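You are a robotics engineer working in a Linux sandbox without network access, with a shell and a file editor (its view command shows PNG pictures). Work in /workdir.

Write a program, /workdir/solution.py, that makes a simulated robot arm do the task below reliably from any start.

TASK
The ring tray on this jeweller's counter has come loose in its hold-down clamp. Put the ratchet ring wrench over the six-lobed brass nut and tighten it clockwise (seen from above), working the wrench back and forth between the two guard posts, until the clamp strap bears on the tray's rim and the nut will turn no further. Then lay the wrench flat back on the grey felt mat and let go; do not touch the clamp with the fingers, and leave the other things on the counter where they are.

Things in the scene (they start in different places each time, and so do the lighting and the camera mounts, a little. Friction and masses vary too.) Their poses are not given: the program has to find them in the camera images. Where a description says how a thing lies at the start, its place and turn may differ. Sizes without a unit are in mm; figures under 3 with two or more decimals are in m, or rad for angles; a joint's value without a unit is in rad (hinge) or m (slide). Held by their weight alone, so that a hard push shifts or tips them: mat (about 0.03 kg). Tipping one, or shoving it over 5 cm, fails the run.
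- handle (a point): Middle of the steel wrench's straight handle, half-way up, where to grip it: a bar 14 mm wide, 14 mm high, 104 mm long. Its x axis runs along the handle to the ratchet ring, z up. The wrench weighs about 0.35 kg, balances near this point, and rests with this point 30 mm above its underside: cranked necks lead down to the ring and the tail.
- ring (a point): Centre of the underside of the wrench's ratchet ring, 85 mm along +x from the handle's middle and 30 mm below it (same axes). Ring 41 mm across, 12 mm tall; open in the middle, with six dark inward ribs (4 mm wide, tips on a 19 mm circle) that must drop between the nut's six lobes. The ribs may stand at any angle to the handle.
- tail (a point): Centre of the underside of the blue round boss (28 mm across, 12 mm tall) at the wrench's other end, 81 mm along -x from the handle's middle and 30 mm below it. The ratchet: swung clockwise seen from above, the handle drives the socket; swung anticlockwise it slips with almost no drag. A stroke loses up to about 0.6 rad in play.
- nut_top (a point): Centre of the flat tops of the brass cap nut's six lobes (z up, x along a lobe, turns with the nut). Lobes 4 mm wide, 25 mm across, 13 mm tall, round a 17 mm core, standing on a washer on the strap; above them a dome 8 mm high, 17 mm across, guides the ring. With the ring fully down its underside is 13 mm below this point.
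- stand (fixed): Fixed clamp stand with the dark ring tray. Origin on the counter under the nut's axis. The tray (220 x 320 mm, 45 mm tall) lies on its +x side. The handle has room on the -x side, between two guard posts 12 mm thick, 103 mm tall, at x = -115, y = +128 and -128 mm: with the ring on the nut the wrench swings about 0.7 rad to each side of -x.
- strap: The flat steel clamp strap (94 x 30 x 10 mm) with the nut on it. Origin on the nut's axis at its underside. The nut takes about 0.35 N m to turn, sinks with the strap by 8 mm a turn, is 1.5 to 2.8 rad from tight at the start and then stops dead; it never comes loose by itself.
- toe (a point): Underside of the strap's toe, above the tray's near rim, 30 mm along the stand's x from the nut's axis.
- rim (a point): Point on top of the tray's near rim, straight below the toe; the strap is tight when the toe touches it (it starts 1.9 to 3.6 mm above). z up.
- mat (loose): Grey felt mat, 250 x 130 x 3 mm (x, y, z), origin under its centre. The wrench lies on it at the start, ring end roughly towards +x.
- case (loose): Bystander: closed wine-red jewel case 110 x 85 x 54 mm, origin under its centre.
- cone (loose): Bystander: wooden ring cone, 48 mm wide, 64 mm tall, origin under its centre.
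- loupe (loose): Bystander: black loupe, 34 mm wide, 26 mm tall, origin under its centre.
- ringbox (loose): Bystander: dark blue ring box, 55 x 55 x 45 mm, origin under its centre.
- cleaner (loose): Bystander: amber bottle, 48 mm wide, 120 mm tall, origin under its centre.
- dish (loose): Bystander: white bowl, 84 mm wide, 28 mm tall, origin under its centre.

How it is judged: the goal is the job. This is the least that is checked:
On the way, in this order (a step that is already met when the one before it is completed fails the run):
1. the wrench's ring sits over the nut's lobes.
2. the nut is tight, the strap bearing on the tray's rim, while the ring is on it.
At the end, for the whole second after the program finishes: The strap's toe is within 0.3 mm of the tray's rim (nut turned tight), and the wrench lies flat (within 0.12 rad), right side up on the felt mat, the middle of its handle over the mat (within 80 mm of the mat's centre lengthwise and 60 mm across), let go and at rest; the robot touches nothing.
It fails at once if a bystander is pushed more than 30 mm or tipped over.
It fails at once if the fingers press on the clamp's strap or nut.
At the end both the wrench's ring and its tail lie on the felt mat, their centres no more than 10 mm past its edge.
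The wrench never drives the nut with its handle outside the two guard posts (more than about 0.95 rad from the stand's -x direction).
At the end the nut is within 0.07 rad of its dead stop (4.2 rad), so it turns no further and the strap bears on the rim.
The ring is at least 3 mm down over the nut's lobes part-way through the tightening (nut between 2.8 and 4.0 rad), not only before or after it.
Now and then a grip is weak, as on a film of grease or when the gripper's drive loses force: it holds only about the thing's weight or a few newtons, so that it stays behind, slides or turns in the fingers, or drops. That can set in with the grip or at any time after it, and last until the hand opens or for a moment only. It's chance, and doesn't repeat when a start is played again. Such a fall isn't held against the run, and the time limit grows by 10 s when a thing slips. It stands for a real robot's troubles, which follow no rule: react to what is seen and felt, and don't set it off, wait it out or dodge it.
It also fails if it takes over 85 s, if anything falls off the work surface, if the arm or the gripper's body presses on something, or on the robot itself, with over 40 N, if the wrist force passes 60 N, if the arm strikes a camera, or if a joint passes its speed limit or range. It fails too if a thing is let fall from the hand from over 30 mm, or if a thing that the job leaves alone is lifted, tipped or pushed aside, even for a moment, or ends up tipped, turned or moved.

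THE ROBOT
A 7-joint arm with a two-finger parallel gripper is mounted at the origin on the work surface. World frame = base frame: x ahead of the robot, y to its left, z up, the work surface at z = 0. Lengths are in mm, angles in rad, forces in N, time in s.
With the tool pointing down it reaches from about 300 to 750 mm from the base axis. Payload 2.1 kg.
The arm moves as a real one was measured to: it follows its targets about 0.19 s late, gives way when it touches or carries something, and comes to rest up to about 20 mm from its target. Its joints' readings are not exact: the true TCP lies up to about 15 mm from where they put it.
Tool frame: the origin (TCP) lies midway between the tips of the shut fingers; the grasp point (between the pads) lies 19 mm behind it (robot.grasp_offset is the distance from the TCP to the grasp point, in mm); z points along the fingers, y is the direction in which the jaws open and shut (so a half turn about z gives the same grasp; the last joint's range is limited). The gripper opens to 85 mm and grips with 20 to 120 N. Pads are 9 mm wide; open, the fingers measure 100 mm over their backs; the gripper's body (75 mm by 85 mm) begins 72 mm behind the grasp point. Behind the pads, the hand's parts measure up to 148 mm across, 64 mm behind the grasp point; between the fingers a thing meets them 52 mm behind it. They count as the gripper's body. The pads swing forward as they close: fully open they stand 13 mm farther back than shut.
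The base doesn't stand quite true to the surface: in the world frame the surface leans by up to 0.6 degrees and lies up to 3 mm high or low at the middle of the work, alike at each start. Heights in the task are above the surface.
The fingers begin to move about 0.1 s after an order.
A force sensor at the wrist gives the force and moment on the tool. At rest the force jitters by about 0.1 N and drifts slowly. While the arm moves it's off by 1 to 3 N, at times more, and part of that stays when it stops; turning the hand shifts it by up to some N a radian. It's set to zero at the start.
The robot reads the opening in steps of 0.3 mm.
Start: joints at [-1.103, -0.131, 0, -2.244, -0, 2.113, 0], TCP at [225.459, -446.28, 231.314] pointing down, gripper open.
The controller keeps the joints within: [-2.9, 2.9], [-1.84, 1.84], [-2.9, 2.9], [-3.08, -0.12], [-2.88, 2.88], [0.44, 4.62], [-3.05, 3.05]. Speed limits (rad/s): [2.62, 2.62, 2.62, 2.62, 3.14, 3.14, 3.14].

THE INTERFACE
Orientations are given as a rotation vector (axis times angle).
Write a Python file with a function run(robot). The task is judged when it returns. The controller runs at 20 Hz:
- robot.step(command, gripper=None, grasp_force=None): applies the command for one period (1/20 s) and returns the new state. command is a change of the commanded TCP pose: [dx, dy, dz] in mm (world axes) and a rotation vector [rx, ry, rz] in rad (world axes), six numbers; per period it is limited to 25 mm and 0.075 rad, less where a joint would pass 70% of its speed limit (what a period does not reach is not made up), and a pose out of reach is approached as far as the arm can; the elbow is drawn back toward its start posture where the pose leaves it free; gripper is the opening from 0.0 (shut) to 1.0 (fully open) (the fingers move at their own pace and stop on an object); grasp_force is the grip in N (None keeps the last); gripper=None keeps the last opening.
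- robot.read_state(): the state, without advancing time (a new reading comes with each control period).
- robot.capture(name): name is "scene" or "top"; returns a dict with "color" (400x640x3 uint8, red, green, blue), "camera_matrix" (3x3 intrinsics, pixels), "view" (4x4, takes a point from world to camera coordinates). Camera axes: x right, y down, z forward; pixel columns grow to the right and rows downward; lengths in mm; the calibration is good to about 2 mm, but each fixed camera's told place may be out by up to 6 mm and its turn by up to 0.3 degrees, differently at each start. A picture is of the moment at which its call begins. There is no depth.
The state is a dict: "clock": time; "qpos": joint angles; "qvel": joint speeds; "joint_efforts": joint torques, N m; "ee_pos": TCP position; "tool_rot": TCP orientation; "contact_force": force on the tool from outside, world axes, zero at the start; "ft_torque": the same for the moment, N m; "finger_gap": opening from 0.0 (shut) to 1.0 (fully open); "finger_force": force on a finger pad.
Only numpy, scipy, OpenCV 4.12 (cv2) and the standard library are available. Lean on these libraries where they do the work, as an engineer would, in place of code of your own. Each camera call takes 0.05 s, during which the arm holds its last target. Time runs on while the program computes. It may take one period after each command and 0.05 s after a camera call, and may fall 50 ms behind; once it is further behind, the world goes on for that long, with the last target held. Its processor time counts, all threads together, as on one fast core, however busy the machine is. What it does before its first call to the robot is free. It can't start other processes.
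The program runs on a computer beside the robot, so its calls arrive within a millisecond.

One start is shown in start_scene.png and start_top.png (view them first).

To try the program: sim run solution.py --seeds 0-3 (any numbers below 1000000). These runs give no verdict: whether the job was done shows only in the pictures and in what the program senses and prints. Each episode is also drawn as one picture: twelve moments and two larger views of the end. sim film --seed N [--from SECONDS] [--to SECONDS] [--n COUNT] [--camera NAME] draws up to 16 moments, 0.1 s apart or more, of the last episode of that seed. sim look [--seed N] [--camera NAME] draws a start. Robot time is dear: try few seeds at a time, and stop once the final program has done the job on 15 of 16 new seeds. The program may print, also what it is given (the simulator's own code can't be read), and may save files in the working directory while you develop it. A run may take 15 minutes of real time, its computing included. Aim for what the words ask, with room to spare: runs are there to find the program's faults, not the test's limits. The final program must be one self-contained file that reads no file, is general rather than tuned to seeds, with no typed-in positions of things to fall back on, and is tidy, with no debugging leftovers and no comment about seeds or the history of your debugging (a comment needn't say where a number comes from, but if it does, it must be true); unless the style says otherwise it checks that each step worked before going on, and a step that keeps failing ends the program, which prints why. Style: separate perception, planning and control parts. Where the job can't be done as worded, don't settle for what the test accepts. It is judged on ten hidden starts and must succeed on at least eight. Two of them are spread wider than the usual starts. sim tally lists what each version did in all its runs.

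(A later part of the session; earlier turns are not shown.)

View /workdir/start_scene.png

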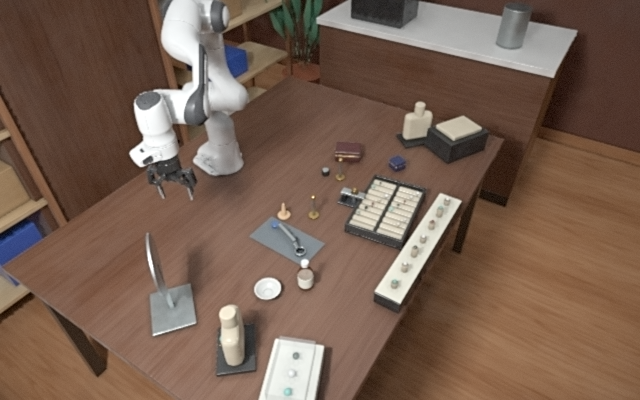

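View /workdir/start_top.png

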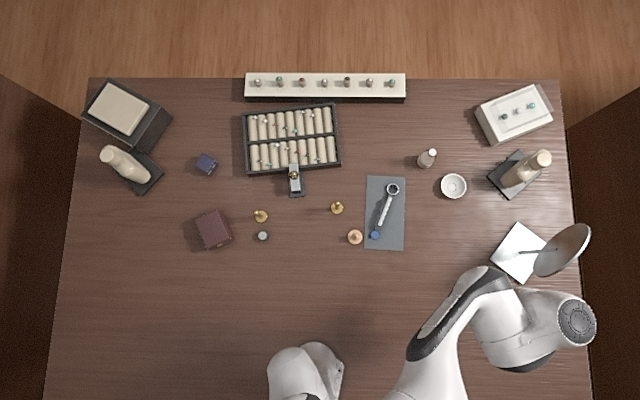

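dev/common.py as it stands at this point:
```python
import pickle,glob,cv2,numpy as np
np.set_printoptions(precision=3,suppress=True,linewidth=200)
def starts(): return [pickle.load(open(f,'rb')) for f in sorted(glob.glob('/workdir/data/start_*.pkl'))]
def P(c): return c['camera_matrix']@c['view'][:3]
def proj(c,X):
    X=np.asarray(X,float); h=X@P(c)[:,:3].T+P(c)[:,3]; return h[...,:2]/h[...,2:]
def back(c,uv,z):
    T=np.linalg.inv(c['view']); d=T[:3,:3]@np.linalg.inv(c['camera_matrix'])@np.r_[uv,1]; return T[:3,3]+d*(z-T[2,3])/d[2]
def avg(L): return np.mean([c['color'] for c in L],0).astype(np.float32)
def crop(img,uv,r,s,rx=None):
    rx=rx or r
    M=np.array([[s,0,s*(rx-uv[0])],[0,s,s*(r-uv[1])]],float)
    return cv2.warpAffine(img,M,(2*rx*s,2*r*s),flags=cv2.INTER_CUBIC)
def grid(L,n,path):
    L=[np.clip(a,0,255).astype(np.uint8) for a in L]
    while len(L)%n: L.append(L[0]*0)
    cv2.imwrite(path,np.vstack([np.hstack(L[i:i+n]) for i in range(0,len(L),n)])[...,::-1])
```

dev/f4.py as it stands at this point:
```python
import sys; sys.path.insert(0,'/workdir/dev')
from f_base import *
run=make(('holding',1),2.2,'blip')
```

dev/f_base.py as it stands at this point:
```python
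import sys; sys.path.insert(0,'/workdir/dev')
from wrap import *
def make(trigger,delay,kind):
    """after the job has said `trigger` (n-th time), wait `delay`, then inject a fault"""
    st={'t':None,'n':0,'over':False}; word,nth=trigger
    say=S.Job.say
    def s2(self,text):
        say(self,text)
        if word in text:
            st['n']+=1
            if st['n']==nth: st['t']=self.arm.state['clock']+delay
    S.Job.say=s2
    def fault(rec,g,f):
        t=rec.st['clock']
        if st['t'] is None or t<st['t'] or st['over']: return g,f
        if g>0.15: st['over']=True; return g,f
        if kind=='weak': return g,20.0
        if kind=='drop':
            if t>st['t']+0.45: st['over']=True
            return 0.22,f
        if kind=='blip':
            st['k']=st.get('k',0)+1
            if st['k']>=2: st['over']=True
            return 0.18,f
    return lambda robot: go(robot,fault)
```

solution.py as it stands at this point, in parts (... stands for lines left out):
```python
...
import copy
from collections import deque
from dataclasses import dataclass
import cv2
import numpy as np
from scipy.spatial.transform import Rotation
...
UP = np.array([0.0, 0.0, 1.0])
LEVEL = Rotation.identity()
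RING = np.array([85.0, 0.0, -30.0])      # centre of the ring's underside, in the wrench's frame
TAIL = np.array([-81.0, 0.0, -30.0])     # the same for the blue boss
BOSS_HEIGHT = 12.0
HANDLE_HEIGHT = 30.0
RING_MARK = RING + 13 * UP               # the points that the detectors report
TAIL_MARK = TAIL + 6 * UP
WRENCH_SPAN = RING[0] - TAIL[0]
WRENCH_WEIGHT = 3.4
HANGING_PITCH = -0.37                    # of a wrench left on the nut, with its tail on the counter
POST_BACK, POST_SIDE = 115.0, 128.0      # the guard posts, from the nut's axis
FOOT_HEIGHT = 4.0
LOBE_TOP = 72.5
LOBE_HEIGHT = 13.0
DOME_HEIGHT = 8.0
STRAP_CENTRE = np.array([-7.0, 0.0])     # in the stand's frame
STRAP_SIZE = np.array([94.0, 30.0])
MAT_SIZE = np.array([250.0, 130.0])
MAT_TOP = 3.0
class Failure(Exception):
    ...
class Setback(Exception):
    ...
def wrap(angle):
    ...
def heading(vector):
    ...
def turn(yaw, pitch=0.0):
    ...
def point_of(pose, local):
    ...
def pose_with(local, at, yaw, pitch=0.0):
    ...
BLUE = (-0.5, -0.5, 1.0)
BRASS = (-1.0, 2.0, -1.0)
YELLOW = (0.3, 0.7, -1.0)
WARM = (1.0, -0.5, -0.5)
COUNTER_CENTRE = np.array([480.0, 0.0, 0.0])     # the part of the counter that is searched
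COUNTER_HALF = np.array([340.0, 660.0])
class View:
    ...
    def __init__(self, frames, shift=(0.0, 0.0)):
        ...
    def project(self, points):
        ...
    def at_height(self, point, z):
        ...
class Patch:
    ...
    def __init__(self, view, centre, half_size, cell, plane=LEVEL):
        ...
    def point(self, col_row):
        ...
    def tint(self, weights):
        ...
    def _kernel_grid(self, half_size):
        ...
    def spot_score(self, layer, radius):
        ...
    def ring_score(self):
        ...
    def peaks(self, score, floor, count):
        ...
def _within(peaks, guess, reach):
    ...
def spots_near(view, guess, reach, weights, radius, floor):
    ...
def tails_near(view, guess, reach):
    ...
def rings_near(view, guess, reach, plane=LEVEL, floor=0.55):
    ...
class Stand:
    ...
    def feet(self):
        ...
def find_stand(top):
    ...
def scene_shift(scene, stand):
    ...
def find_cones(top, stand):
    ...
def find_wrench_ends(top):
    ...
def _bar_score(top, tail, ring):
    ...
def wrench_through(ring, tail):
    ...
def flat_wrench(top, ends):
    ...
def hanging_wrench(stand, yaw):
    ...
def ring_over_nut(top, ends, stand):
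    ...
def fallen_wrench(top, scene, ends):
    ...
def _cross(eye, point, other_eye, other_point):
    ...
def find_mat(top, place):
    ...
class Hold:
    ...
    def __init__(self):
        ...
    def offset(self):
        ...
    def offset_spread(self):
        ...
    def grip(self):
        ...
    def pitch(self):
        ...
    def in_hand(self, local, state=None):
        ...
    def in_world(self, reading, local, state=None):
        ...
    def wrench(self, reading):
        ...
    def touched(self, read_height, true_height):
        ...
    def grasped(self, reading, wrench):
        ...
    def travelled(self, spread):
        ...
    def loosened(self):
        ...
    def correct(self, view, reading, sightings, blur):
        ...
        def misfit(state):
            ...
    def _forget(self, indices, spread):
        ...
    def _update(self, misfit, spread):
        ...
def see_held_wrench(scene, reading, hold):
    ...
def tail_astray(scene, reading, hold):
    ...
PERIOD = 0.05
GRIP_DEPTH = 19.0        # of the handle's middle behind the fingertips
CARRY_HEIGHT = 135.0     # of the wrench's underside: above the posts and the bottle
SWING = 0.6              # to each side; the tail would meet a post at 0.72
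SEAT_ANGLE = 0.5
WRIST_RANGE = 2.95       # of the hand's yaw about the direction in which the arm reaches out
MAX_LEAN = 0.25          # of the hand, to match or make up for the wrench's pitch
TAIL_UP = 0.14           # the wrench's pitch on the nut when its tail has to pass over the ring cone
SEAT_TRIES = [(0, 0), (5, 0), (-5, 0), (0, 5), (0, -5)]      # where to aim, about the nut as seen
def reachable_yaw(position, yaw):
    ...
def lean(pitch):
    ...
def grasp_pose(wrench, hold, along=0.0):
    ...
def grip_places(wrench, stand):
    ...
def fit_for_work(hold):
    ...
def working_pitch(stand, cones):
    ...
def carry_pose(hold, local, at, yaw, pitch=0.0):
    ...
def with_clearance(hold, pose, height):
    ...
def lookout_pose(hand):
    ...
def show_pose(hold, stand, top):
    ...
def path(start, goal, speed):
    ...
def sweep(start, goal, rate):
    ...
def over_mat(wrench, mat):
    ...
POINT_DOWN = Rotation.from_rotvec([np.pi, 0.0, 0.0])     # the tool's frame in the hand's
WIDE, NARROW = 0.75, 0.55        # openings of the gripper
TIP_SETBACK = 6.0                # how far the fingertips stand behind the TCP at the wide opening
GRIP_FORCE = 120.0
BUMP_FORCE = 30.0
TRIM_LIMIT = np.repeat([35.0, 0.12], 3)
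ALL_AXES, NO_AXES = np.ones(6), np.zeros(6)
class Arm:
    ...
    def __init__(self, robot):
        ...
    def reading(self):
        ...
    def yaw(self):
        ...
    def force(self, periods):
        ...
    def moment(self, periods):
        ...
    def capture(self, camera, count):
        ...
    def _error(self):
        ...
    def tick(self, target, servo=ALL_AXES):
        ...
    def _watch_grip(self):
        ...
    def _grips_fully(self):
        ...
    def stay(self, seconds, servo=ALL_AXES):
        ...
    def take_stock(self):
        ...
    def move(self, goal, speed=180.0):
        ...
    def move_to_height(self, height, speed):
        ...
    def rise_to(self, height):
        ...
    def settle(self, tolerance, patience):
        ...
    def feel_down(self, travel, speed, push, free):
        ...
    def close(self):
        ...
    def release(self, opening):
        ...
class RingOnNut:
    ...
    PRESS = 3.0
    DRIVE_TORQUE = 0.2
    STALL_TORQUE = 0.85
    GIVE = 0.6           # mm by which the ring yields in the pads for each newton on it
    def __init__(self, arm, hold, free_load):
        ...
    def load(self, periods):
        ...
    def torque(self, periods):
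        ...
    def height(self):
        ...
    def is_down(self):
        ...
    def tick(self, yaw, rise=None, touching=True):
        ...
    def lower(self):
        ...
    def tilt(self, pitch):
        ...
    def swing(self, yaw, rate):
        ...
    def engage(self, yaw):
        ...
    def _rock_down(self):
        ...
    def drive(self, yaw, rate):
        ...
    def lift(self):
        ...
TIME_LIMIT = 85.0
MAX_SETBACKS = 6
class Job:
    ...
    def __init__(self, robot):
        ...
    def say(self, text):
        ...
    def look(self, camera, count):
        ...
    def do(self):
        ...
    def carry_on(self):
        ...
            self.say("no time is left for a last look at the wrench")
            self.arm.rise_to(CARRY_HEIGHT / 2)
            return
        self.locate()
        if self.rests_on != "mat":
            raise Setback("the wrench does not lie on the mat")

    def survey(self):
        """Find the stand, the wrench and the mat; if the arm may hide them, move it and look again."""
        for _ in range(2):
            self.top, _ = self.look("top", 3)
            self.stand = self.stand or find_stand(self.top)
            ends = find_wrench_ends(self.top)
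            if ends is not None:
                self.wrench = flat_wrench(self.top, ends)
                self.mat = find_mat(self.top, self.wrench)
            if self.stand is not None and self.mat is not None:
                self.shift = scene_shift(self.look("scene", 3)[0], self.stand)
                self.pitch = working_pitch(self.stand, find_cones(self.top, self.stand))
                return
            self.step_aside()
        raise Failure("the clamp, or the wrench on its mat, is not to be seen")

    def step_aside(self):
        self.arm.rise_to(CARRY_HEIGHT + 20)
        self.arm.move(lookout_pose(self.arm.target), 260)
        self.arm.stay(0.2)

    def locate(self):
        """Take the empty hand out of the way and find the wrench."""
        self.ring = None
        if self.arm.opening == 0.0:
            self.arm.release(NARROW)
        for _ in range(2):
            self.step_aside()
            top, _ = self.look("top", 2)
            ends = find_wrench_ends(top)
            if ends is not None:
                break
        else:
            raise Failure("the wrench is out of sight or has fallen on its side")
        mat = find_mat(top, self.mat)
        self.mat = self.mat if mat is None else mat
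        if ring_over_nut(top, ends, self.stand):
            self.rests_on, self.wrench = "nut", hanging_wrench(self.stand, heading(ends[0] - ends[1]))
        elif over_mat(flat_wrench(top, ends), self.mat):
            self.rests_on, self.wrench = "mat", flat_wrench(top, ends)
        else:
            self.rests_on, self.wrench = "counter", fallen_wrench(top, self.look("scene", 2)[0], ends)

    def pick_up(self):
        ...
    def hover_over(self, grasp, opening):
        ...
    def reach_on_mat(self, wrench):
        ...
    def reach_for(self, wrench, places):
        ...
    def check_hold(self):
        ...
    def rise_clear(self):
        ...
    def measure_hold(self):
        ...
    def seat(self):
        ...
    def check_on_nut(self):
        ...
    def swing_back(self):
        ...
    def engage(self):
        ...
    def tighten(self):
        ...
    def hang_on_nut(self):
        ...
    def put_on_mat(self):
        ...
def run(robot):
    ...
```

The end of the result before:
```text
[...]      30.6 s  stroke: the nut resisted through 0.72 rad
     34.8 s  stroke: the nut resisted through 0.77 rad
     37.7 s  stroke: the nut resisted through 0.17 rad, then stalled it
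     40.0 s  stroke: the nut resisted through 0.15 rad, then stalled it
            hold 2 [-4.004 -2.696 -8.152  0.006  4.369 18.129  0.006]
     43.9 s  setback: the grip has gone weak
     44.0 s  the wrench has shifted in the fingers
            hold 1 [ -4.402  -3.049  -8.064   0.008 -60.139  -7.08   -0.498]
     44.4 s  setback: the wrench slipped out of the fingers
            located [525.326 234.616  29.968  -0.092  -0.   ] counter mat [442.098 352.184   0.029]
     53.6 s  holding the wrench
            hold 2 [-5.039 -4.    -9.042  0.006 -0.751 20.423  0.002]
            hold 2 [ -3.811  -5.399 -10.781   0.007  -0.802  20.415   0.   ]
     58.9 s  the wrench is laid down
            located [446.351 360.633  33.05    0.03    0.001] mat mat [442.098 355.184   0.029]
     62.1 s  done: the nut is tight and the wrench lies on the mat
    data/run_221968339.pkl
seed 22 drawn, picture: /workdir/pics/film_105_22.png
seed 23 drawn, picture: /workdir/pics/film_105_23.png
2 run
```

```bash
cd /workdir/dev; python3 - <<'E'
from common import *
A=[]
for f in ('221877972','221875301'):
    log,pics=pickle.load(open('../data/run_%s.pkl'%f,'rb'))
    for i in (-4,-2):
        c=pics[i][2]; A.append(crop(c['color'],proj(c,[500,0,30]),70,4,115))
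grid(A,2,'/tmp/c.png')
E
```

View /tmp/c.png

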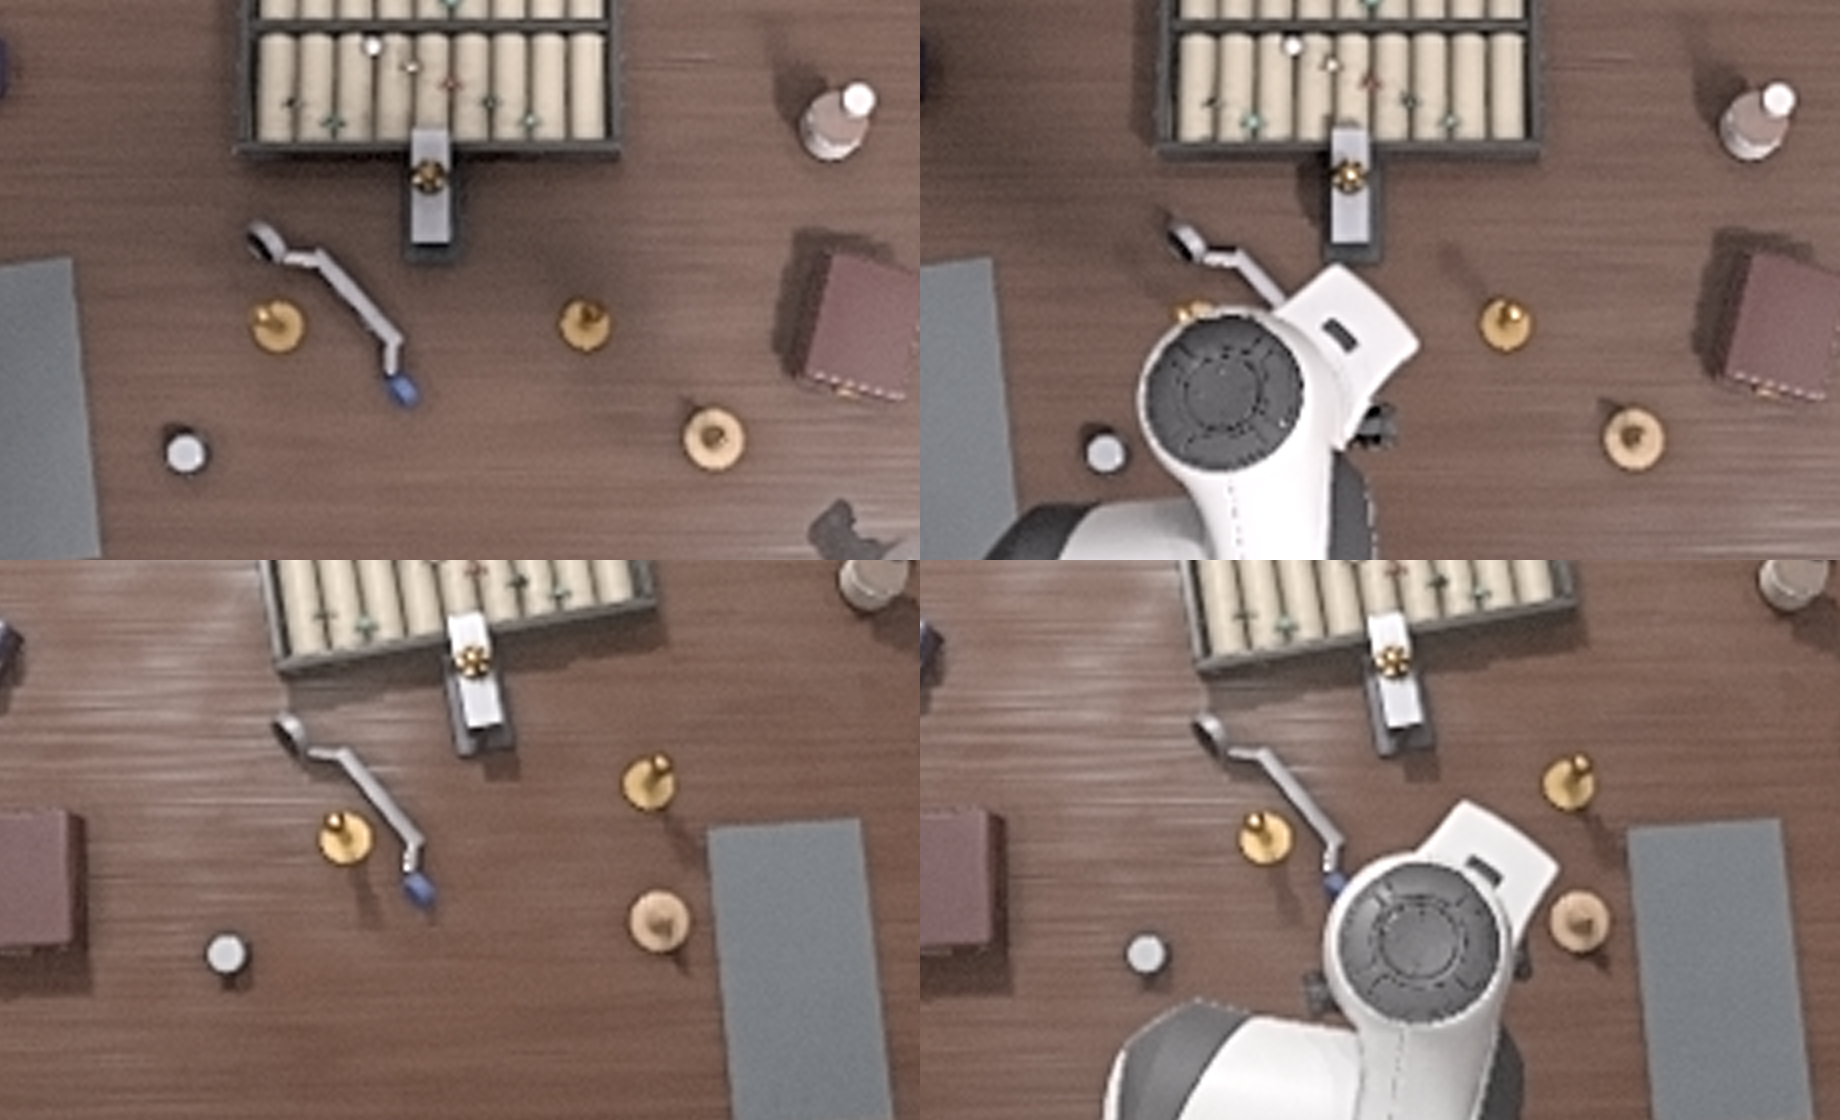

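```bash
cd /workdir; python3 - <<'E'
s=open('solution.py').read()
def rep(a,b,new):
    global s
    i=s.index(a); j=s.index(b,i) if b else len(s); s=s[:i]+new+s[j:]
def sub(a,b):
    global s
    assert s.count(a)==1,(a,s.count(a)); s=s.replace(a,b)
rep('    def survey','    def step_aside','''    def survey(self):
        """Find the stand, and the wrench on its mat, which the parked arm may be hiding."""
        self.top, _ = self.look("top", 3)
        scene, _ = self.look("scene", 3)
        self.stand = find_stand(self.top)
        if self.stand is None:
            raise Failure("the clamp and its guard posts are not to be seen")
        self.shift = scene_shift(scene, self.stand)
        self.pitch = working_pitch(self.stand, find_cones(self.top, self.stand))
        if not self.spot_wrench_on_mat(self.top):
            self.step_aside()
            if not self.spot_wrench_on_mat(self.look("top", 3)[0]):
                raise Failure("the wrench on its mat is not to be seen")

    def spot_wrench_on_mat(self, top):
        ends = find_wrench_ends(top)
        if ends is not None:
            self.wrench = flat_wrench(top, ends)
            self.mat = find_mat(top, self.wrench)
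        return self.mat is not None

''')
sub('''        for _ in range(2):
            self.step_aside()
            top, _ = self.look("top", 2)
            ends = find_wrench_ends(top)
            if ends is not None:
                break
        else:
''','''        self.step_aside()
        top, _ = self.look("top", 2)
        ends = find_wrench_ends(top)
        if ends is None:
''')
open('solution.py','w').write(s)
s=open('dev/f_base.py').read()
s=s.replace("""            if st['k']>=2: st['over']=True
            return 0.18,f""","""            if st['k']>=1: st['over']=True
            return 0.2,f""")
open('dev/f_base.py','w').write(s)
E
mk(){ echo "import sys; sys.path.insert(0,'/workdir/dev')
from f_base import *
run=make($2)" > dev/$1.py; }
mk f4 "('holding',1),1.0,'blip'"; mk f8 "('stroke',1),2.9,'blip'"
sim run dev/f4.py --seeds 14 | grep -v astray;  sim run dev/f8.py --seeds 25; sed -n '/^# -* planning/,$p' solution.py
```

```text
seed 14: ran (52.65 s, 0.3 s of it while the program computed)
  peaks (forces smoothed over 0.04 s; joint_speed as a share of its limit): {'wrist_N': 10.5, 'joint_speed': 0.46}
  printed:
      9.7 s  holding the wrench
            hold 2 [-7.895  0.962 -8.772  0.001 -5.898 18.907  0.035]
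            top innov [-1.1    5.837  0.29 ]
            hold 2 [ -9.05    5.673 -11.221   0.008  -5.888  17.043   0.042]
     20.7 s  the ring is over the nut
            landed [ 1.196 -0.418 -0.44 ]
     25.1 s  the ribs are down between the lobes
     29.1 s  stroke: the nut resisted through 0.89 rad
     33.3 s  stroke: the nut resisted through 0.72 rad
     36.9 s  stroke: the nut resisted through 0.47 rad, then stalled it
     39.6 s  stroke: the nut resisted through 0.20 rad, then stalled it
            hold 2 [ -9.18    5.49  -10.9     0.009  -5.9    16.862   0.045]
            hold 2 [-12.409   2.91  -12.194   0.01   -5.846  16.827   0.043]
     47.9 s  the wrench is laid down
            located [501.754 341.837  33.06   -0.138   0.001] mat mat [513.453 341.211  -0.131]
     51.1 s  done: the nut is tight and the wrench lies on the mat
    data/run_222087458.pkl
seed 14 drawn, picture: /workdir/pics/film_106_14.png
1 run
seed 25: ran (47.24 s, 0.29 s of it while the program computed)
  peaks (forces smoothed over 0.04 s; joint_speed as a share of its limit): {'wrist_N': 9.13, 'joint_speed': 0.43}
  printed:
      6.5 s  the grip is weak or empty; closing again
      8.2 s  holding the wrench
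            hold 2 [-2.208 -1.168 -5.967 -0.001 -0.692 17.558  0.042]
            top innov [0.415 5.421 0.874]
            hold 2 [-8.879  0.223 -5.331  0.003  6.694 16.482  0.036]
            astray 0.3  h -1.1  tail z 71.2 [-0.061  0.337]
     18.2 s  the ring is over the nut
            landed [ 0.906 -0.962 -1.096]
            astray 1.2  h -9.6  tail z 62.4 [-0.839  0.853]
     21.2 s  the ribs are down between the lobes
            astray 1.5  h -12.1  tail z 60.7 [-0.726  1.256]
     24.9 s  stroke: the nut resisted through 0.93 rad
            astray 1.5  h -14.5  tail z 60.5 [-0.918  1.164]
     29.1 s  stroke: the nut resisted through 0.73 rad
            astray 2.1  h -14.6  tail z 60.4 [-1.221  1.725]
     32.7 s  stroke: the nut resisted through 0.44 rad, then stalled it
            astray 2.1  h -19.1  tail z 54.9 [-0.734  2.02 ]
     35.5 s  stroke: the nut resisted through 0.25 rad, then stalled it
            astray 1.5  h -16.3  tail z 57.1 [-0.747  1.245]
            hold 2 [-9.138 -0.347 -5.535  0.008  7.112 16.34   0.03 ]
            hold 2 [-6.431  0.658 -5.916  0.012  6.91  16.406  0.022]
     42.8 s  the wrench is laid down
            located [ 467.851 -249.232   33.008    0.091    0.   ] mat mat [ 476.45  -257.037    0.069]
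     45.8 s  done: the nut is tight and the wrench lies on the mat
    data/run_222166772.pkl
seed 25 drawn, picture: /workdir/pics/film_107_25.png
1 run
# ------------------------------------------------------------------------------------ planning

PERIOD = 0.05
GRIP_DEPTH = 19.0        # of the handle's middle behind the fingertips
CARRY_HEIGHT = 135.0     # of the wrench's underside: above the posts and the bottle
SWING = 0.6              # to each side; the tail would meet a post at 0.72
SEAT_ANGLE = 0.5
WRIST_RANGE = 2.95       # of the hand's yaw about the direction in which the arm reaches out
MAX_LEAN = 0.25          # of the hand, to match or make up for the wrench's pitch
TAIL_UP = 0.14           # the wrench's pitch on the nut when its tail has to pass over the ring cone
SEAT_TRIES = [(0, 0), (5, 0), (-5, 0), (0, 5), (0, -5)]      # where to aim, about the nut as seen


def reachable_yaw(position, yaw):
    """The nearest yaw that the last joint allows; the jaws turn the wrench through the rest."""
    outward = heading(position)
    return outward + np.clip(wrap(yaw - outward), -WRIST_RANGE, WRIST_RANGE)


def lean(pitch):
    return np.clip(pitch, -MAX_LEAN, MAX_LEAN)


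def grasp_pose(wrench, hold, along=0.0):
    """The hand's pose for gripping the handle, `along` ahead of its balance point."""
    place = point_of(wrench, [along, 0.0, 0.0]) - hold.offset
    return pose_with(GRIP_DEPTH * UP, place, reachable_yaw(place, wrench[3]), lean(wrench[4]))


def grip_places(wrench, stand):
    """The places along the handle at which the fingers keep well clear of the clamp's strap."""
    places = []
    for along in (0.0, -16.0, 16.0, -34.0, 34.0):
        jaws = point_of(wrench, [[along, side, 0.0] for side in np.linspace(-40, 40, 11)])
        jaws = turn(stand.yaw).inv().apply(jaws - stand.nut)[:, :2]
        if np.all(np.max(np.abs(jaws - STRAP_CENTRE) - STRAP_SIZE / 2, axis=1) > 13):
            places.append(along)
    return places


def fit_for_work(hold):
    """Whether the wrench sits in the hand well enough to be used on the nut."""
    ahead, depth, pitch = hold.grip
    return abs(ahead) < 22 and 9 < depth < 28 and abs(pitch) < MAX_LEAN


def working_pitch(stand, cones):
    """Level on the nut, the tail is lower than the cone's tip; it is raised if that is in its way."""
    for cone in cones:
        towards_nut = (stand.nut - cone)[:2]
        in_sector = abs(wrap(heading(towards_nut) - stand.yaw)) < SWING + 0.25
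        if in_sector and np.linalg.norm(towards_nut) < WRENCH_SPAN + 36:
            return TAIL_UP
    return 0.0


def carry_pose(hold, local, at, yaw, pitch=0.0):
    """The hand's pose that brings the wrench's point `local` to `at`, as near that pitch as may be."""
    return pose_with(hold.in_hand(local), at - hold.offset, yaw, lean(pitch - hold.pitch))


def with_clearance(hold, pose, height):
    """That pose of the hand, moved up or down to bring the wrench's lower end to a height."""
    lowest = point_of(pose, hold.in_hand([RING, TAIL]))[:, 2].min() + hold.offset[2]
    return pose + np.r_[0, 0, height - lowest, 0, 0]


def lookout_pose(hand):
    """Swung aside and up, so that both cameras see the place where the hand was."""
    outward = heading(hand)
    aside = outward + (0.9 if outward < -0.3 else -0.9)
    return np.array([380 * np.cos(aside), 380 * np.sin(aside), 230.0, hand[3] + aside - outward, 0.0])


def show_pose(hold, stand, top):
    """Shows the ring to the top camera against the bare counter beside the clamp.

    The hand leans back to bring the ring out from under the wrist.
    """
    yaw = stand.yaw + SEAT_ANGLE
    backdrop = np.r_[stand.nut[:2], 0.0] + turn(stand.yaw).apply([-25.0, 60.0, 0.0])
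    ring = top.at_height(backdrop, CARRY_HEIGHT + 45)
    sight = turn(yaw).inv().apply(ring - top.eye)
    return pose_with(hold.in_hand(RING), ring - hold.offset, yaw, -np.arctan2(sight[0], -sight[2]) - 0.14)


def path(start, goal, speed):
    """A pose for each control period, swinging round the base and easing in and out."""
    a, b = (np.r_[np.hypot(*pose[:2]), heading(pose), pose[2:]] for pose in (start, goal))
    seconds = max(np.linalg.norm(goal[:3] - start[:3]) / speed, abs(goal[3] - start[3]) / 0.9,
                  abs(goal[4] - start[4]) / 0.45, 0.4)
    u = np.linspace(0, 1, int(np.ceil(seconds / PERIOD)) + 1)[1:, None]
    radius, outward, *rest = (a + u * u * (3 - 2 * u) * (b - a)).T
    return np.column_stack([radius * np.cos(outward), radius * np.sin(outward), *rest])


def sweep(start, goal, rate):
    """An angle for each control period, at a steady rate between short ramps."""
    steady = np.ones(max(1, round(abs(goal - start) / rate / PERIOD)))
    speeds = np.convolve(steady, np.ones(5))
    return start + (goal - start) * np.cumsum(speeds) / speeds.sum()


def over_mat(wrench, mat):
    ends = turn(mat[3]).inv().apply(point_of(wrench, [RING, TAIL]) - mat[:3])
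    return bool(np.all(np.abs(ends[:, :2]) < MAT_SIZE / 2 - 5))


# ------------------------------------------------------------------------------------- control

POINT_DOWN = Rotation.from_rotvec([np.pi, 0.0, 0.0])     # the tool's frame in the hand's
WIDE, NARROW = 0.75, 0.55        # openings of the gripper
TIP_SETBACK = 6.0                # how far the fingertips stand behind the TCP at the wide opening
GRIP_FORCE = 120.0
BUMP_FORCE = 30.0
TRIM_LIMIT = np.repeat([35.0, 0.12], 3)
ALL_AXES, NO_AXES = np.ones(6), np.zeros(6)


class Arm:
    """Makes the hand follow poses, trimming out the arm's friction and sag, and watches the grip."""

    def __init__(self, robot):
        self.robot = robot
        self.state = robot.read_state()
        self.forces = deque([self.state["contact_force"]], maxlen=20)
        self.moments = deque([self.state["ft_torque"]], maxlen=20)
        self.sent = self.reading()
        self.target = np.r_[self.sent[0], self.sent[1].as_euler("ZYX")[:2]]
        self.recent = deque([self.target] * 6, maxlen=6)
        self.trim = np.zeros(6)
        self.opening = WIDE
        self.carrying = False
        self.weak_periods = 0

    def reading(self):
        return np.array(self.state["ee_pos"]), Rotation.from_rotvec(self.state["tool_rot"]) * POINT_DOWN.inv()

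    def yaw(self):
        return self.target[3] + wrap(self.reading()[1].as_euler("ZYX")[0] - self.target[3])

    def force(self, periods):
        return np.mean(list(self.forces)[-periods:], axis=0)

    def moment(self, periods):
        return np.mean(list(self.moments)[-periods:], axis=0)

    def capture(self, camera, count):
        """Frames of a camera, and the mean of the readings that go with them."""
        frames, readings = [], []
        for _ in range(count):
            self.state = self.robot.read_state()
            readings.append(self.reading())
            frames.append(self.robot.capture(camera))
        positions, rotations = zip(*readings)
        return frames, (np.mean(positions, axis=0), Rotation.concatenate(rotations).mean())

    def _error(self):
        """The hand's lag behind where the recent targets should have brought it by now."""
        due = np.mean(list(self.recent)[:-1], axis=0)
        position, rotation = self.reading()
        return np.r_[due[:3] - position, (turn(*due[3:]) * rotation.inv()).as_rotvec()]

    def tick(self, target, servo=ALL_AXES):
        """One period towards a pose. Along the axes not under servo the arm stays compliant."""
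        error = self._error() * servo
        pace = np.linalg.norm((target - self.recent[0]) * [1, 1, 1, 100, 400]) / (6 * PERIOD)
        self.trim = np.clip(self.trim + 0.2 * error / (1 + (pace / 40) ** 2), -TRIM_LIMIT, TRIM_LIMIT)
        correction = self.trim + 0.6 * error
        move = target[:3] + correction[:3] - self.sent[0]
        spin = (Rotation.from_rotvec(correction[3:]) * turn(*target[3:]) * self.sent[1].inv()).as_rotvec()
        move /= max(1.0, np.linalg.norm(move) / 20)
        spin /= max(1.0, np.linalg.norm(spin) / 0.074)
        self.sent = self.sent[0] + move, Rotation.from_rotvec(spin) * self.sent[1]
        self.target = np.array(target)
        self.recent.append(self.target)
        self.state = self.robot.step(np.r_[move, spin], self.opening, GRIP_FORCE)
        self.forces.append(self.state["contact_force"])
        self.moments.append(self.state["ft_torque"])
        if self.carrying:
            self._watch_grip()

    def _watch_grip(self):
        if self.state["finger_gap"] < 0.04:
            self.carrying = False
            raise Setback("the wrench slipped out of the fingers")
        self.weak_periods = 0 if self._grips_fully() else self.weak_periods + 1
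        if self.weak_periods == 4:
            raise Setback("the grip has gone weak")

    def _grips_fully(self):
        return self.state["finger_force"] > 0.7 * GRIP_FORCE

    def stay(self, seconds, servo=ALL_AXES):
        for _ in range(round(seconds / PERIOD)):
            self.tick(self.target, servo)

    def take_stock(self):
        """Make the place where the hand has ended up its target, without moving it."""
        position = self.reading()[0]
        self.trim[:3] = self.sent[0] - position
        self.target = np.r_[position, self.target[3:]]
        self.recent.extend([self.target] * 6)

    def move(self, goal, speed=180.0):
        for pose in path(self.target, goal, speed):
            self.tick(pose)
            if np.linalg.norm(self.force(2)) > BUMP_FORCE:
                self.take_stock()
                self.trim[:3] = 0.0
                raise Setback("the hand ran into something")

    def move_to_height(self, height, speed):
        self.move(np.r_[self.target[:2], height, self.target[3:]], speed)

    def rise_to(self, height):
        if height > self.target[2] + 1:
            self.move_to_height(height, 130.0)

    def settle(self, tolerance, patience):
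        self.stay(0.35)
        for _ in range(round(patience / PERIOD)):
            if np.linalg.norm(self._error()[:3]) < tolerance and np.abs(self.state["qvel"][3:]).max() < 0.03:
                return
            self.tick(self.target)

    def feel_down(self, travel, speed, push, free):
        """Go down until the upward force is `push` above `free`; tells whether that came about."""
        for _ in range(round(travel / speed / PERIOD)):
            height = self.state["ee_pos"][2]
            self.tick(self.target - np.r_[0, 0, speed * PERIOD, 0, 0])
            stalled = height - self.state["ee_pos"][2] < 0.5 * speed * PERIOD
            if self.force(2)[2] - free > (push if stalled else push + 5):
                self.take_stock()
                return True
        return False

    def close(self):
        """Grip, and tell whether something of the handle's width is held firmly."""
        self.opening = 0.0
        self.stay(0.8, NO_AXES)
        self.take_stock()
        self.weak_periods = 0
        self.carrying = bool(0.05 < self.state["finger_gap"] < 0.22 and self._grips_fully())
        return self.carrying

    def release(self, opening):
        self.carrying = False
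        for self.opening in np.linspace(self.state["finger_gap"], opening, 8)[1:]:
            self.tick(self.target, NO_AXES)
        self.stay(0.2, NO_AXES)
        self.take_stock()


class RingOnNut:
    """Works the wrench about its ring, which is pressed lightly down and gives way to the nut."""
    PRESS = 3.0
    DRIVE_TORQUE = 0.2
    STALL_TORQUE = 0.85
    GIVE = 0.6           # mm by which the ring yields in the pads for each newton on it

    def __init__(self, arm, hold, free_load):
        self.arm, self.hold = arm, hold
        self.free_force, self.free_moment = free_load
        self.lever = hold.in_hand(RING)
        self.centre = point_of(arm.target, self.lever)
        self.pitch = arm.target[4]
        self.press = self.PRESS
        self.fully_down = False

    def load(self, periods):
        return self.arm.force(periods) - self.free_force

    def torque(self, periods):
        """The nut's resistance to clockwise turning."""
        lever = self.arm.reading()[1].apply(self.lever) / 1000
        return (self.arm.moment(periods) - self.free_moment - np.cross(lever, self.load(periods)))[2]

    def height(self):
< truncated lines 332-376 >
...rock_down()
            self.tick(angle)
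        return False

    def _rock_down(self):
        centre = self.arm.yaw() + 0.03
        self.swing(centre, 1.0)
        for i in range(round(2 / PERIOD)):
            if self.is_down():
                return True
            self.tick(centre + 0.07 * np.sin(i / 2))
        return False

    def drive(self, yaw, rate):
        """A clockwise stroke. Returns whether it stalled, and through what angle the nut resisted."""
        resisted = 0.0
        for angle in np.r_[sweep(self.arm.target[3], yaw, rate), [yaw] * 3]:
            before = self.arm.yaw()
            self.tick(angle)
            if self.torque(3) > self.DRIVE_TORQUE:
                resisted += before - self.arm.yaw()
            if self.torque(2) > self.STALL_TORQUE:
                return True, resisted
        return False, resisted

    def lift(self):
        """Draw the ring off the nut, rocking it if it binds; tells whether it came free."""
        yaw = self.arm.target[3]
        for i in range(round(5 / PERIOD)):
            if self.height() > DOME_HEIGHT + 6:
                self.arm.take_stock()
                return True
            binds = self.load(2)[2] < -8
            self.tick(yaw + 0.06 * binds * np.sin(i / 2), rise=0.0 if binds else 1.6)
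        return False


# ----------------------------------------------------------------------------------------- job

TIME_LIMIT = 85.0
MAX_SETBACKS = 6


class Job:
    """The steps of the task. Each checks its result; a setback leads to a fresh grip."""

    def __init__(self, robot):
        self.arm = Arm(robot)
        self.top = self.stand = self.mat = None
        self.shift = (0.0, 0.0)          # of the scene camera's pictures
        self.wrench = None               # its pose at rest; None while it is held or not yet found
        self.rests_on = "mat"            # or "nut" or "counter"
        self.calibration = Hold()        # the last hold that proved true, from which each grip starts
        self.hold = None
        self.free_load = (-WRENCH_WEIGHT * UP, np.zeros(3))      # force and moment, wrench held clear
        self.ring = None                 # a RingOnNut while the held wrench is on the nut
        self.pitch = 0.0                 # of the wrench on the nut
        self.stalled = self.tight = False

    def say(self, text):
        print(f"{self.arm.state['clock']:5.1f} s  {text}")

    def look(self, camera, count):
        frames, reading = self.arm.capture(camera, count)
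        return View(frames, self.shift if camera == "scene" else (0.0, 0.0)), reading

    def do(self):
        self.survey()
        for _ in range(MAX_SETBACKS + 1):
            try:
                return self.carry_on()
            except Setback as setback:
                self.say(f"setback: {setback}")
        raise Failure("too many setbacks")

    def carry_on(self):
        """Take the job from whatever state it is in to its end."""
        if self.arm.carrying:
            if self.ring and self.ring.fully_down:
                self.hang_on_nut()
            else:
                self.put_on_mat()
        if self.wrench is None:
            self.locate()
        if self.tight and self.rests_on == "mat":
            return
        self.pick_up()
        if not self.tight:
            if not self.ring:
                self.seat()
            self.engage()
            self.tighten()
        self.put_on_mat()
        if self.arm.state["clock"] > TIME_LIMIT - 6:
            self.say("no time is left for a last look at the wrench")
            self.arm.rise_to(CARRY_HEIGHT / 2)
            return
        self.locate()
        if self.rests_on != "mat":
            raise Setback("the wrench does not lie on the mat")

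    def survey(self):
        """Find the stand, and the wrench on its mat, which the parked arm may be hiding."""
        self.top, _ = self.look("top", 3)
        scene, _ = self.look("scene", 3)
        self.stand = find_stand(self.top)
        if self.stand is None:
            raise Failure("the clamp and its guard posts are not to be seen")
        self.shift = scene_shift(scene, self.stand)
        self.pitch = working_pitch(self.stand, find_cones(self.top, self.stand))
        if not self.spot_wrench_on_mat(self.top):
            self.step_aside()
            if not self.spot_wrench_on_mat(self.look("top", 3)[0]):
                raise Failure("the wrench on its mat is not to be seen")

    def spot_wrench_on_mat(self, top):
        ends = find_wrench_ends(top)
        if ends is not None:
            self.wrench = flat_wrench(top, ends)
            self.mat = find_mat(top, self.wrench)
        return self.mat is not None

    def step_aside(self):
        self.arm.rise_to(CARRY_HEIGHT + 20)
        self.arm.move(lookout_pose(self.arm.target), 260)
        self.arm.stay(0.2)

    def locate(self):
        """Take the empty hand out of the way and find the wrench."""
        self.ring = None
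        if self.arm.opening == 0.0:
            self.arm.release(NARROW)
        self.step_aside()
        top, _ = self.look("top", 2)
        ends = find_wrench_ends(top)
        if ends is None:
            raise Failure("the wrench is out of sight or has fallen on its side")
        mat = find_mat(top, self.mat)
        self.mat = self.mat if mat is None else mat
        if ring_over_nut(top, ends, self.stand):
            self.rests_on, self.wrench = "nut", hanging_wrench(self.stand, heading(ends[0] - ends[1]))
        elif over_mat(flat_wrench(top, ends), self.mat):
            self.rests_on, self.wrench = "mat", flat_wrench(top, ends)
        else:
            self.rests_on, self.wrench = "counter", fallen_wrench(top, self.look("scene", 2)[0], ends)

    def pick_up(self):
        arm, wrench = self.arm, self.wrench
        self.wrench, self.hold = None, copy.deepcopy(self.calibration)
        if self.rests_on == "mat":
            self.reach_on_mat(wrench)
        else:
            self.reach_for(wrench, grip_places(wrench, self.stand))
        grasp = arm.target
        if not arm.close():
            self.say("the grip is weak or empty; closing again")
            arm.release(NARROW)
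            arm.move(grasp, 60)
            if not arm.close():
                raise Setback("the fingers got no firm hold of the handle")
        self.hold.grasped(arm.reading(), wrench)
        self.say("holding the wrench")
        if self.rests_on == "nut":
            self.ring = RingOnNut(arm, self.hold, self.free_load)
            self.ring.tilt(self.pitch)

    def hover_over(self, grasp, opening):
        arm = self.arm
        arm.opening = opening
        arm.rise_to(CARRY_HEIGHT)
        arm.move(np.r_[grasp[:2], CARRY_HEIGHT + 15, grasp[3:]], 220)

    def reach_on_mat(self, wrench):
        """Touch the mat with the fingertips to learn its height, then rise to the handle."""
        arm, hold = self.arm, self.hold
        grasp = grasp_pose(wrench, hold)
        self.hover_over(grasp, WIDE)
        arm.move(grasp + np.r_[0, 0, 14, 0, 0], 130)
        arm.settle(3.0, 0.3)
        if not arm.feel_down(70, 30, 3.5, arm.force(5)[2]):
            raise Setback("the fingers did not find the mat")
        height = arm.target[2] + TIP_SETBACK
        if height > MAT_TOP + 24:
            raise Setback("a finger came down on something other than the mat")
        hold.touched(height, MAT_TOP)
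        self.calibration.touched(height, MAT_TOP)
        arm.move(grasp_pose(wrench, hold), 60)
        arm.settle(2.0, 0.4)

    def reach_for(self, wrench, places):
        """Feel down to the handle of a wrench that is off the mat, at the first unobstructed place."""
        arm = self.arm
        grasps = [grasp_pose(wrench, self.hold, along) for along in places]
        for grasp in grasps:
            if grasp is grasps[0]:
                self.hover_over(grasp, NARROW if self.hold.offset_spread < 5 else WIDE)
            arm.move(grasp + np.r_[0, 0, 50, 0, 0], 130)
            arm.settle(2.0, 0.6)
            blocked = arm.feel_down(50, 35, 3.0, arm.force(5)[2])
            if not blocked or arm.target[2] < grasp[2] + 7:
                arm.settle(2.0, 0.3)
                return
            arm.rise_to(grasp[2] + 55)
        raise Failure("the fingers cannot get round the wrench's handle where it lies")

    def check_hold(self):
        """Bring the hold up to date from the scene camera; returns how many ends it saw."""
        scene, reading = self.look("scene", 2)
        sightings = see_held_wrench(scene, reading, self.hold)
        if sightings:
            moved = self.hold.loosened()
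            moved.correct(scene, reading, sightings, 0.5)
            if np.any(np.abs(moved.grip - self.hold.grip) > [12, 10, 0.1]):
                self.say("the wrench has shifted in the fingers")
                self.hold = moved
            else:
                self.hold.correct(scene, reading, sightings, 0.5)
        return len(sightings)

    def rise_clear(self):
        """Lift the held wrench, off the nut if it is on it, to the carrying height."""
        if self.ring:
            if not self.ring.lift():
                raise Setback("the ring binds on the nut")
            self.ring = None
        self.arm.rise_to(with_clearance(self.hold, self.arm.target, CARRY_HEIGHT)[2])

    def measure_hold(self):
        """Above the nut, show the wrench to the scene camera and its ring to the top camera."""
        arm = self.arm
        self.rise_clear()
        arm.move(carry_pose(self.hold, RING, np.r_[self.stand.nut[:2], CARRY_HEIGHT], self.stand.yaw))
        arm.settle(5.0, 0.3)
        ends_seen = self.check_hold()
        if not fit_for_work(self.hold):
            raise Setback("the wrench sits badly in the fingers")
        arm.move(show_pose(self.hold, self.stand, self.top))
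        arm.settle(5.0, 0.5)
        top, reading = self.look("top", 2)
        rings = rings_near(top, self.hold.in_world(reading, RING_MARK), 12 if ends_seen == 2 else 25,
                           turn(*self.hold.wrench(reading)[3:]), floor=0.45)
        if rings:
            self.hold.correct(top, reading, [(RING_MARK, rings[0][1])], 0.25)
        elif ends_seen < 2:
            raise Setback("neither camera sees the ring in the hand")

    def seat(self):
        """Put the ring over the nut's dome, down onto or between the lobes."""
        arm = self.arm
        yaw = self.stand.yaw + SEAT_ANGLE
        self.measure_hold()
        for aim in SEAT_TRIES:
            nut = self.stand.nut + np.r_[aim, 0.0]
            arm.move(carry_pose(self.hold, RING, nut + 26 * UP, yaw, self.pitch))
            arm.settle(4.0, 0.4)
            self.check_hold()
            if not fit_for_work(self.hold):
                raise Setback("the wrench sits badly in the fingers")
            arm.move(carry_pose(self.hold, RING, nut + 16 * UP, yaw, self.pitch))
            arm.settle(1.5, 0.6)
            self.free_load = arm.force(6), arm.moment(6)
            self.ring = RingOnNut(arm, self.hold, self.free_load)
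            self.ring.lower()
            self.check_on_nut()
            if self.ring.height() < DOME_HEIGHT - 2.5:
                self.calibration = copy.deepcopy(self.hold)
                self.say("the ring is over the nut")
                return
            self.say("the ring sits on the dome")
            self.ring.lift()
            self.ring = None
        raise Setback("the ring does not go over the dome")

    def check_on_nut(self):
        scene, reading = self.look("scene", 1)
        if tail_astray(scene, reading, self.hold) > 3.5:
            raise Setback("the wrench has shifted in the fingers")
        self.ring.fully_down |= self.ring.is_down()

    def swing_back(self):
        """The idle stroke, with a look at the wrench half-way."""
        self.ring.swing(max(self.stand.yaw + 0.1, self.arm.yaw() + 0.15), 1.0)
        self.check_on_nut()
        self.ring.swing(self.stand.yaw + SWING, 1.0)

    def engage(self):
        """Get the ribs right down between the lobes, pressing harder after each vain pass."""
        ring = self.ring
        for extra in (0.0, 1.0, 2.0, 2.0):
            ring.press = ring.PRESS + extra
            if ring.is_down() or ring.engage(self.stand.yaw - SWING):
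                ring.press = ring.PRESS
                self.check_on_nut()
                self.say("the ribs are down between the lobes")
                return
            ring.swing(self.stand.yaw + SWING, 0.7)
            self.check_on_nut()
        raise Setback("the ribs do not drop between the lobes")

    def tighten(self):
        """Stroke until the nut stalls the wrench, and then does so again without having turned."""
        arm, ring, middle = self.arm, self.ring, self.stand.yaw
        for _ in range(9):
            if arm.target[3] < middle + 0.3:
                self.swing_back()
            stalled, resisted = ring.drive(middle - SWING, 0.55)
            self.say(f"stroke: the nut resisted through {resisted:.2f} rad" + ", then stalled it" * stalled)
            self.tight = self.stalled and stalled and resisted < 0.35
            self.stalled = stalled
            if self.tight:
                ring.swing(max(arm.yaw() + 0.2, middle), 0.8)
                self.check_on_nut()
                return
            if not stalled and resisted < 0.1:
                ring.fully_down = False
                self.engage()
        raise Failure("the nut does not come to a stop")

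    def hang_on_nut(self):
        """Let the wrench down to hang on the nut and let go of it, for a fresh grip."""
        self.ring.tilt(HANGING_PITCH)
        self.arm.release(NARROW)

    def put_on_mat(self):
        """Lay the held wrench on the mat and let go."""
        arm = self.arm
        if self.ring or not over_mat(self.hold.wrench(arm.reading()), self.mat):
            self.rise_clear()
            self.check_hold()
            place = carry_pose(self.hold, (RING + TAIL) / 2, self.mat[:3], self.mat[3])
            arm.move(with_clearance(self.hold, place, CARRY_HEIGHT))
        arm.stay(0.15)
        self.hold.travelled(6.0)
        clearance = 20 if self.check_hold() else 60
        now = self.hold.wrench(arm.reading())
        place = carry_pose(self.hold, np.zeros(3), now[:3], arm.target[3])
        arm.move(with_clearance(self.hold, place, clearance), 130)
        arm.settle(3.0, 0.2)
        free = arm.force(5)[2]
        askew = abs(place[4] + self.hold.pitch) > 0.1       # then pressing turns it flat in the fingers
        if not arm.feel_down(clearance + 90, 30, WRENCH_WEIGHT + (12 if askew else 2), free):
            raise Failure("the wrench does not come to rest on the mat")
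        arm.release(NARROW)
        self.say("the wrench is laid down")


def run(robot):
    job = Job(robot)
    try:
        job.do()
        job.say("done: the nut is tight and the wrench lies on the mat")
    except Failure as failure:
        job.say(f"gave up: {failure}")
```

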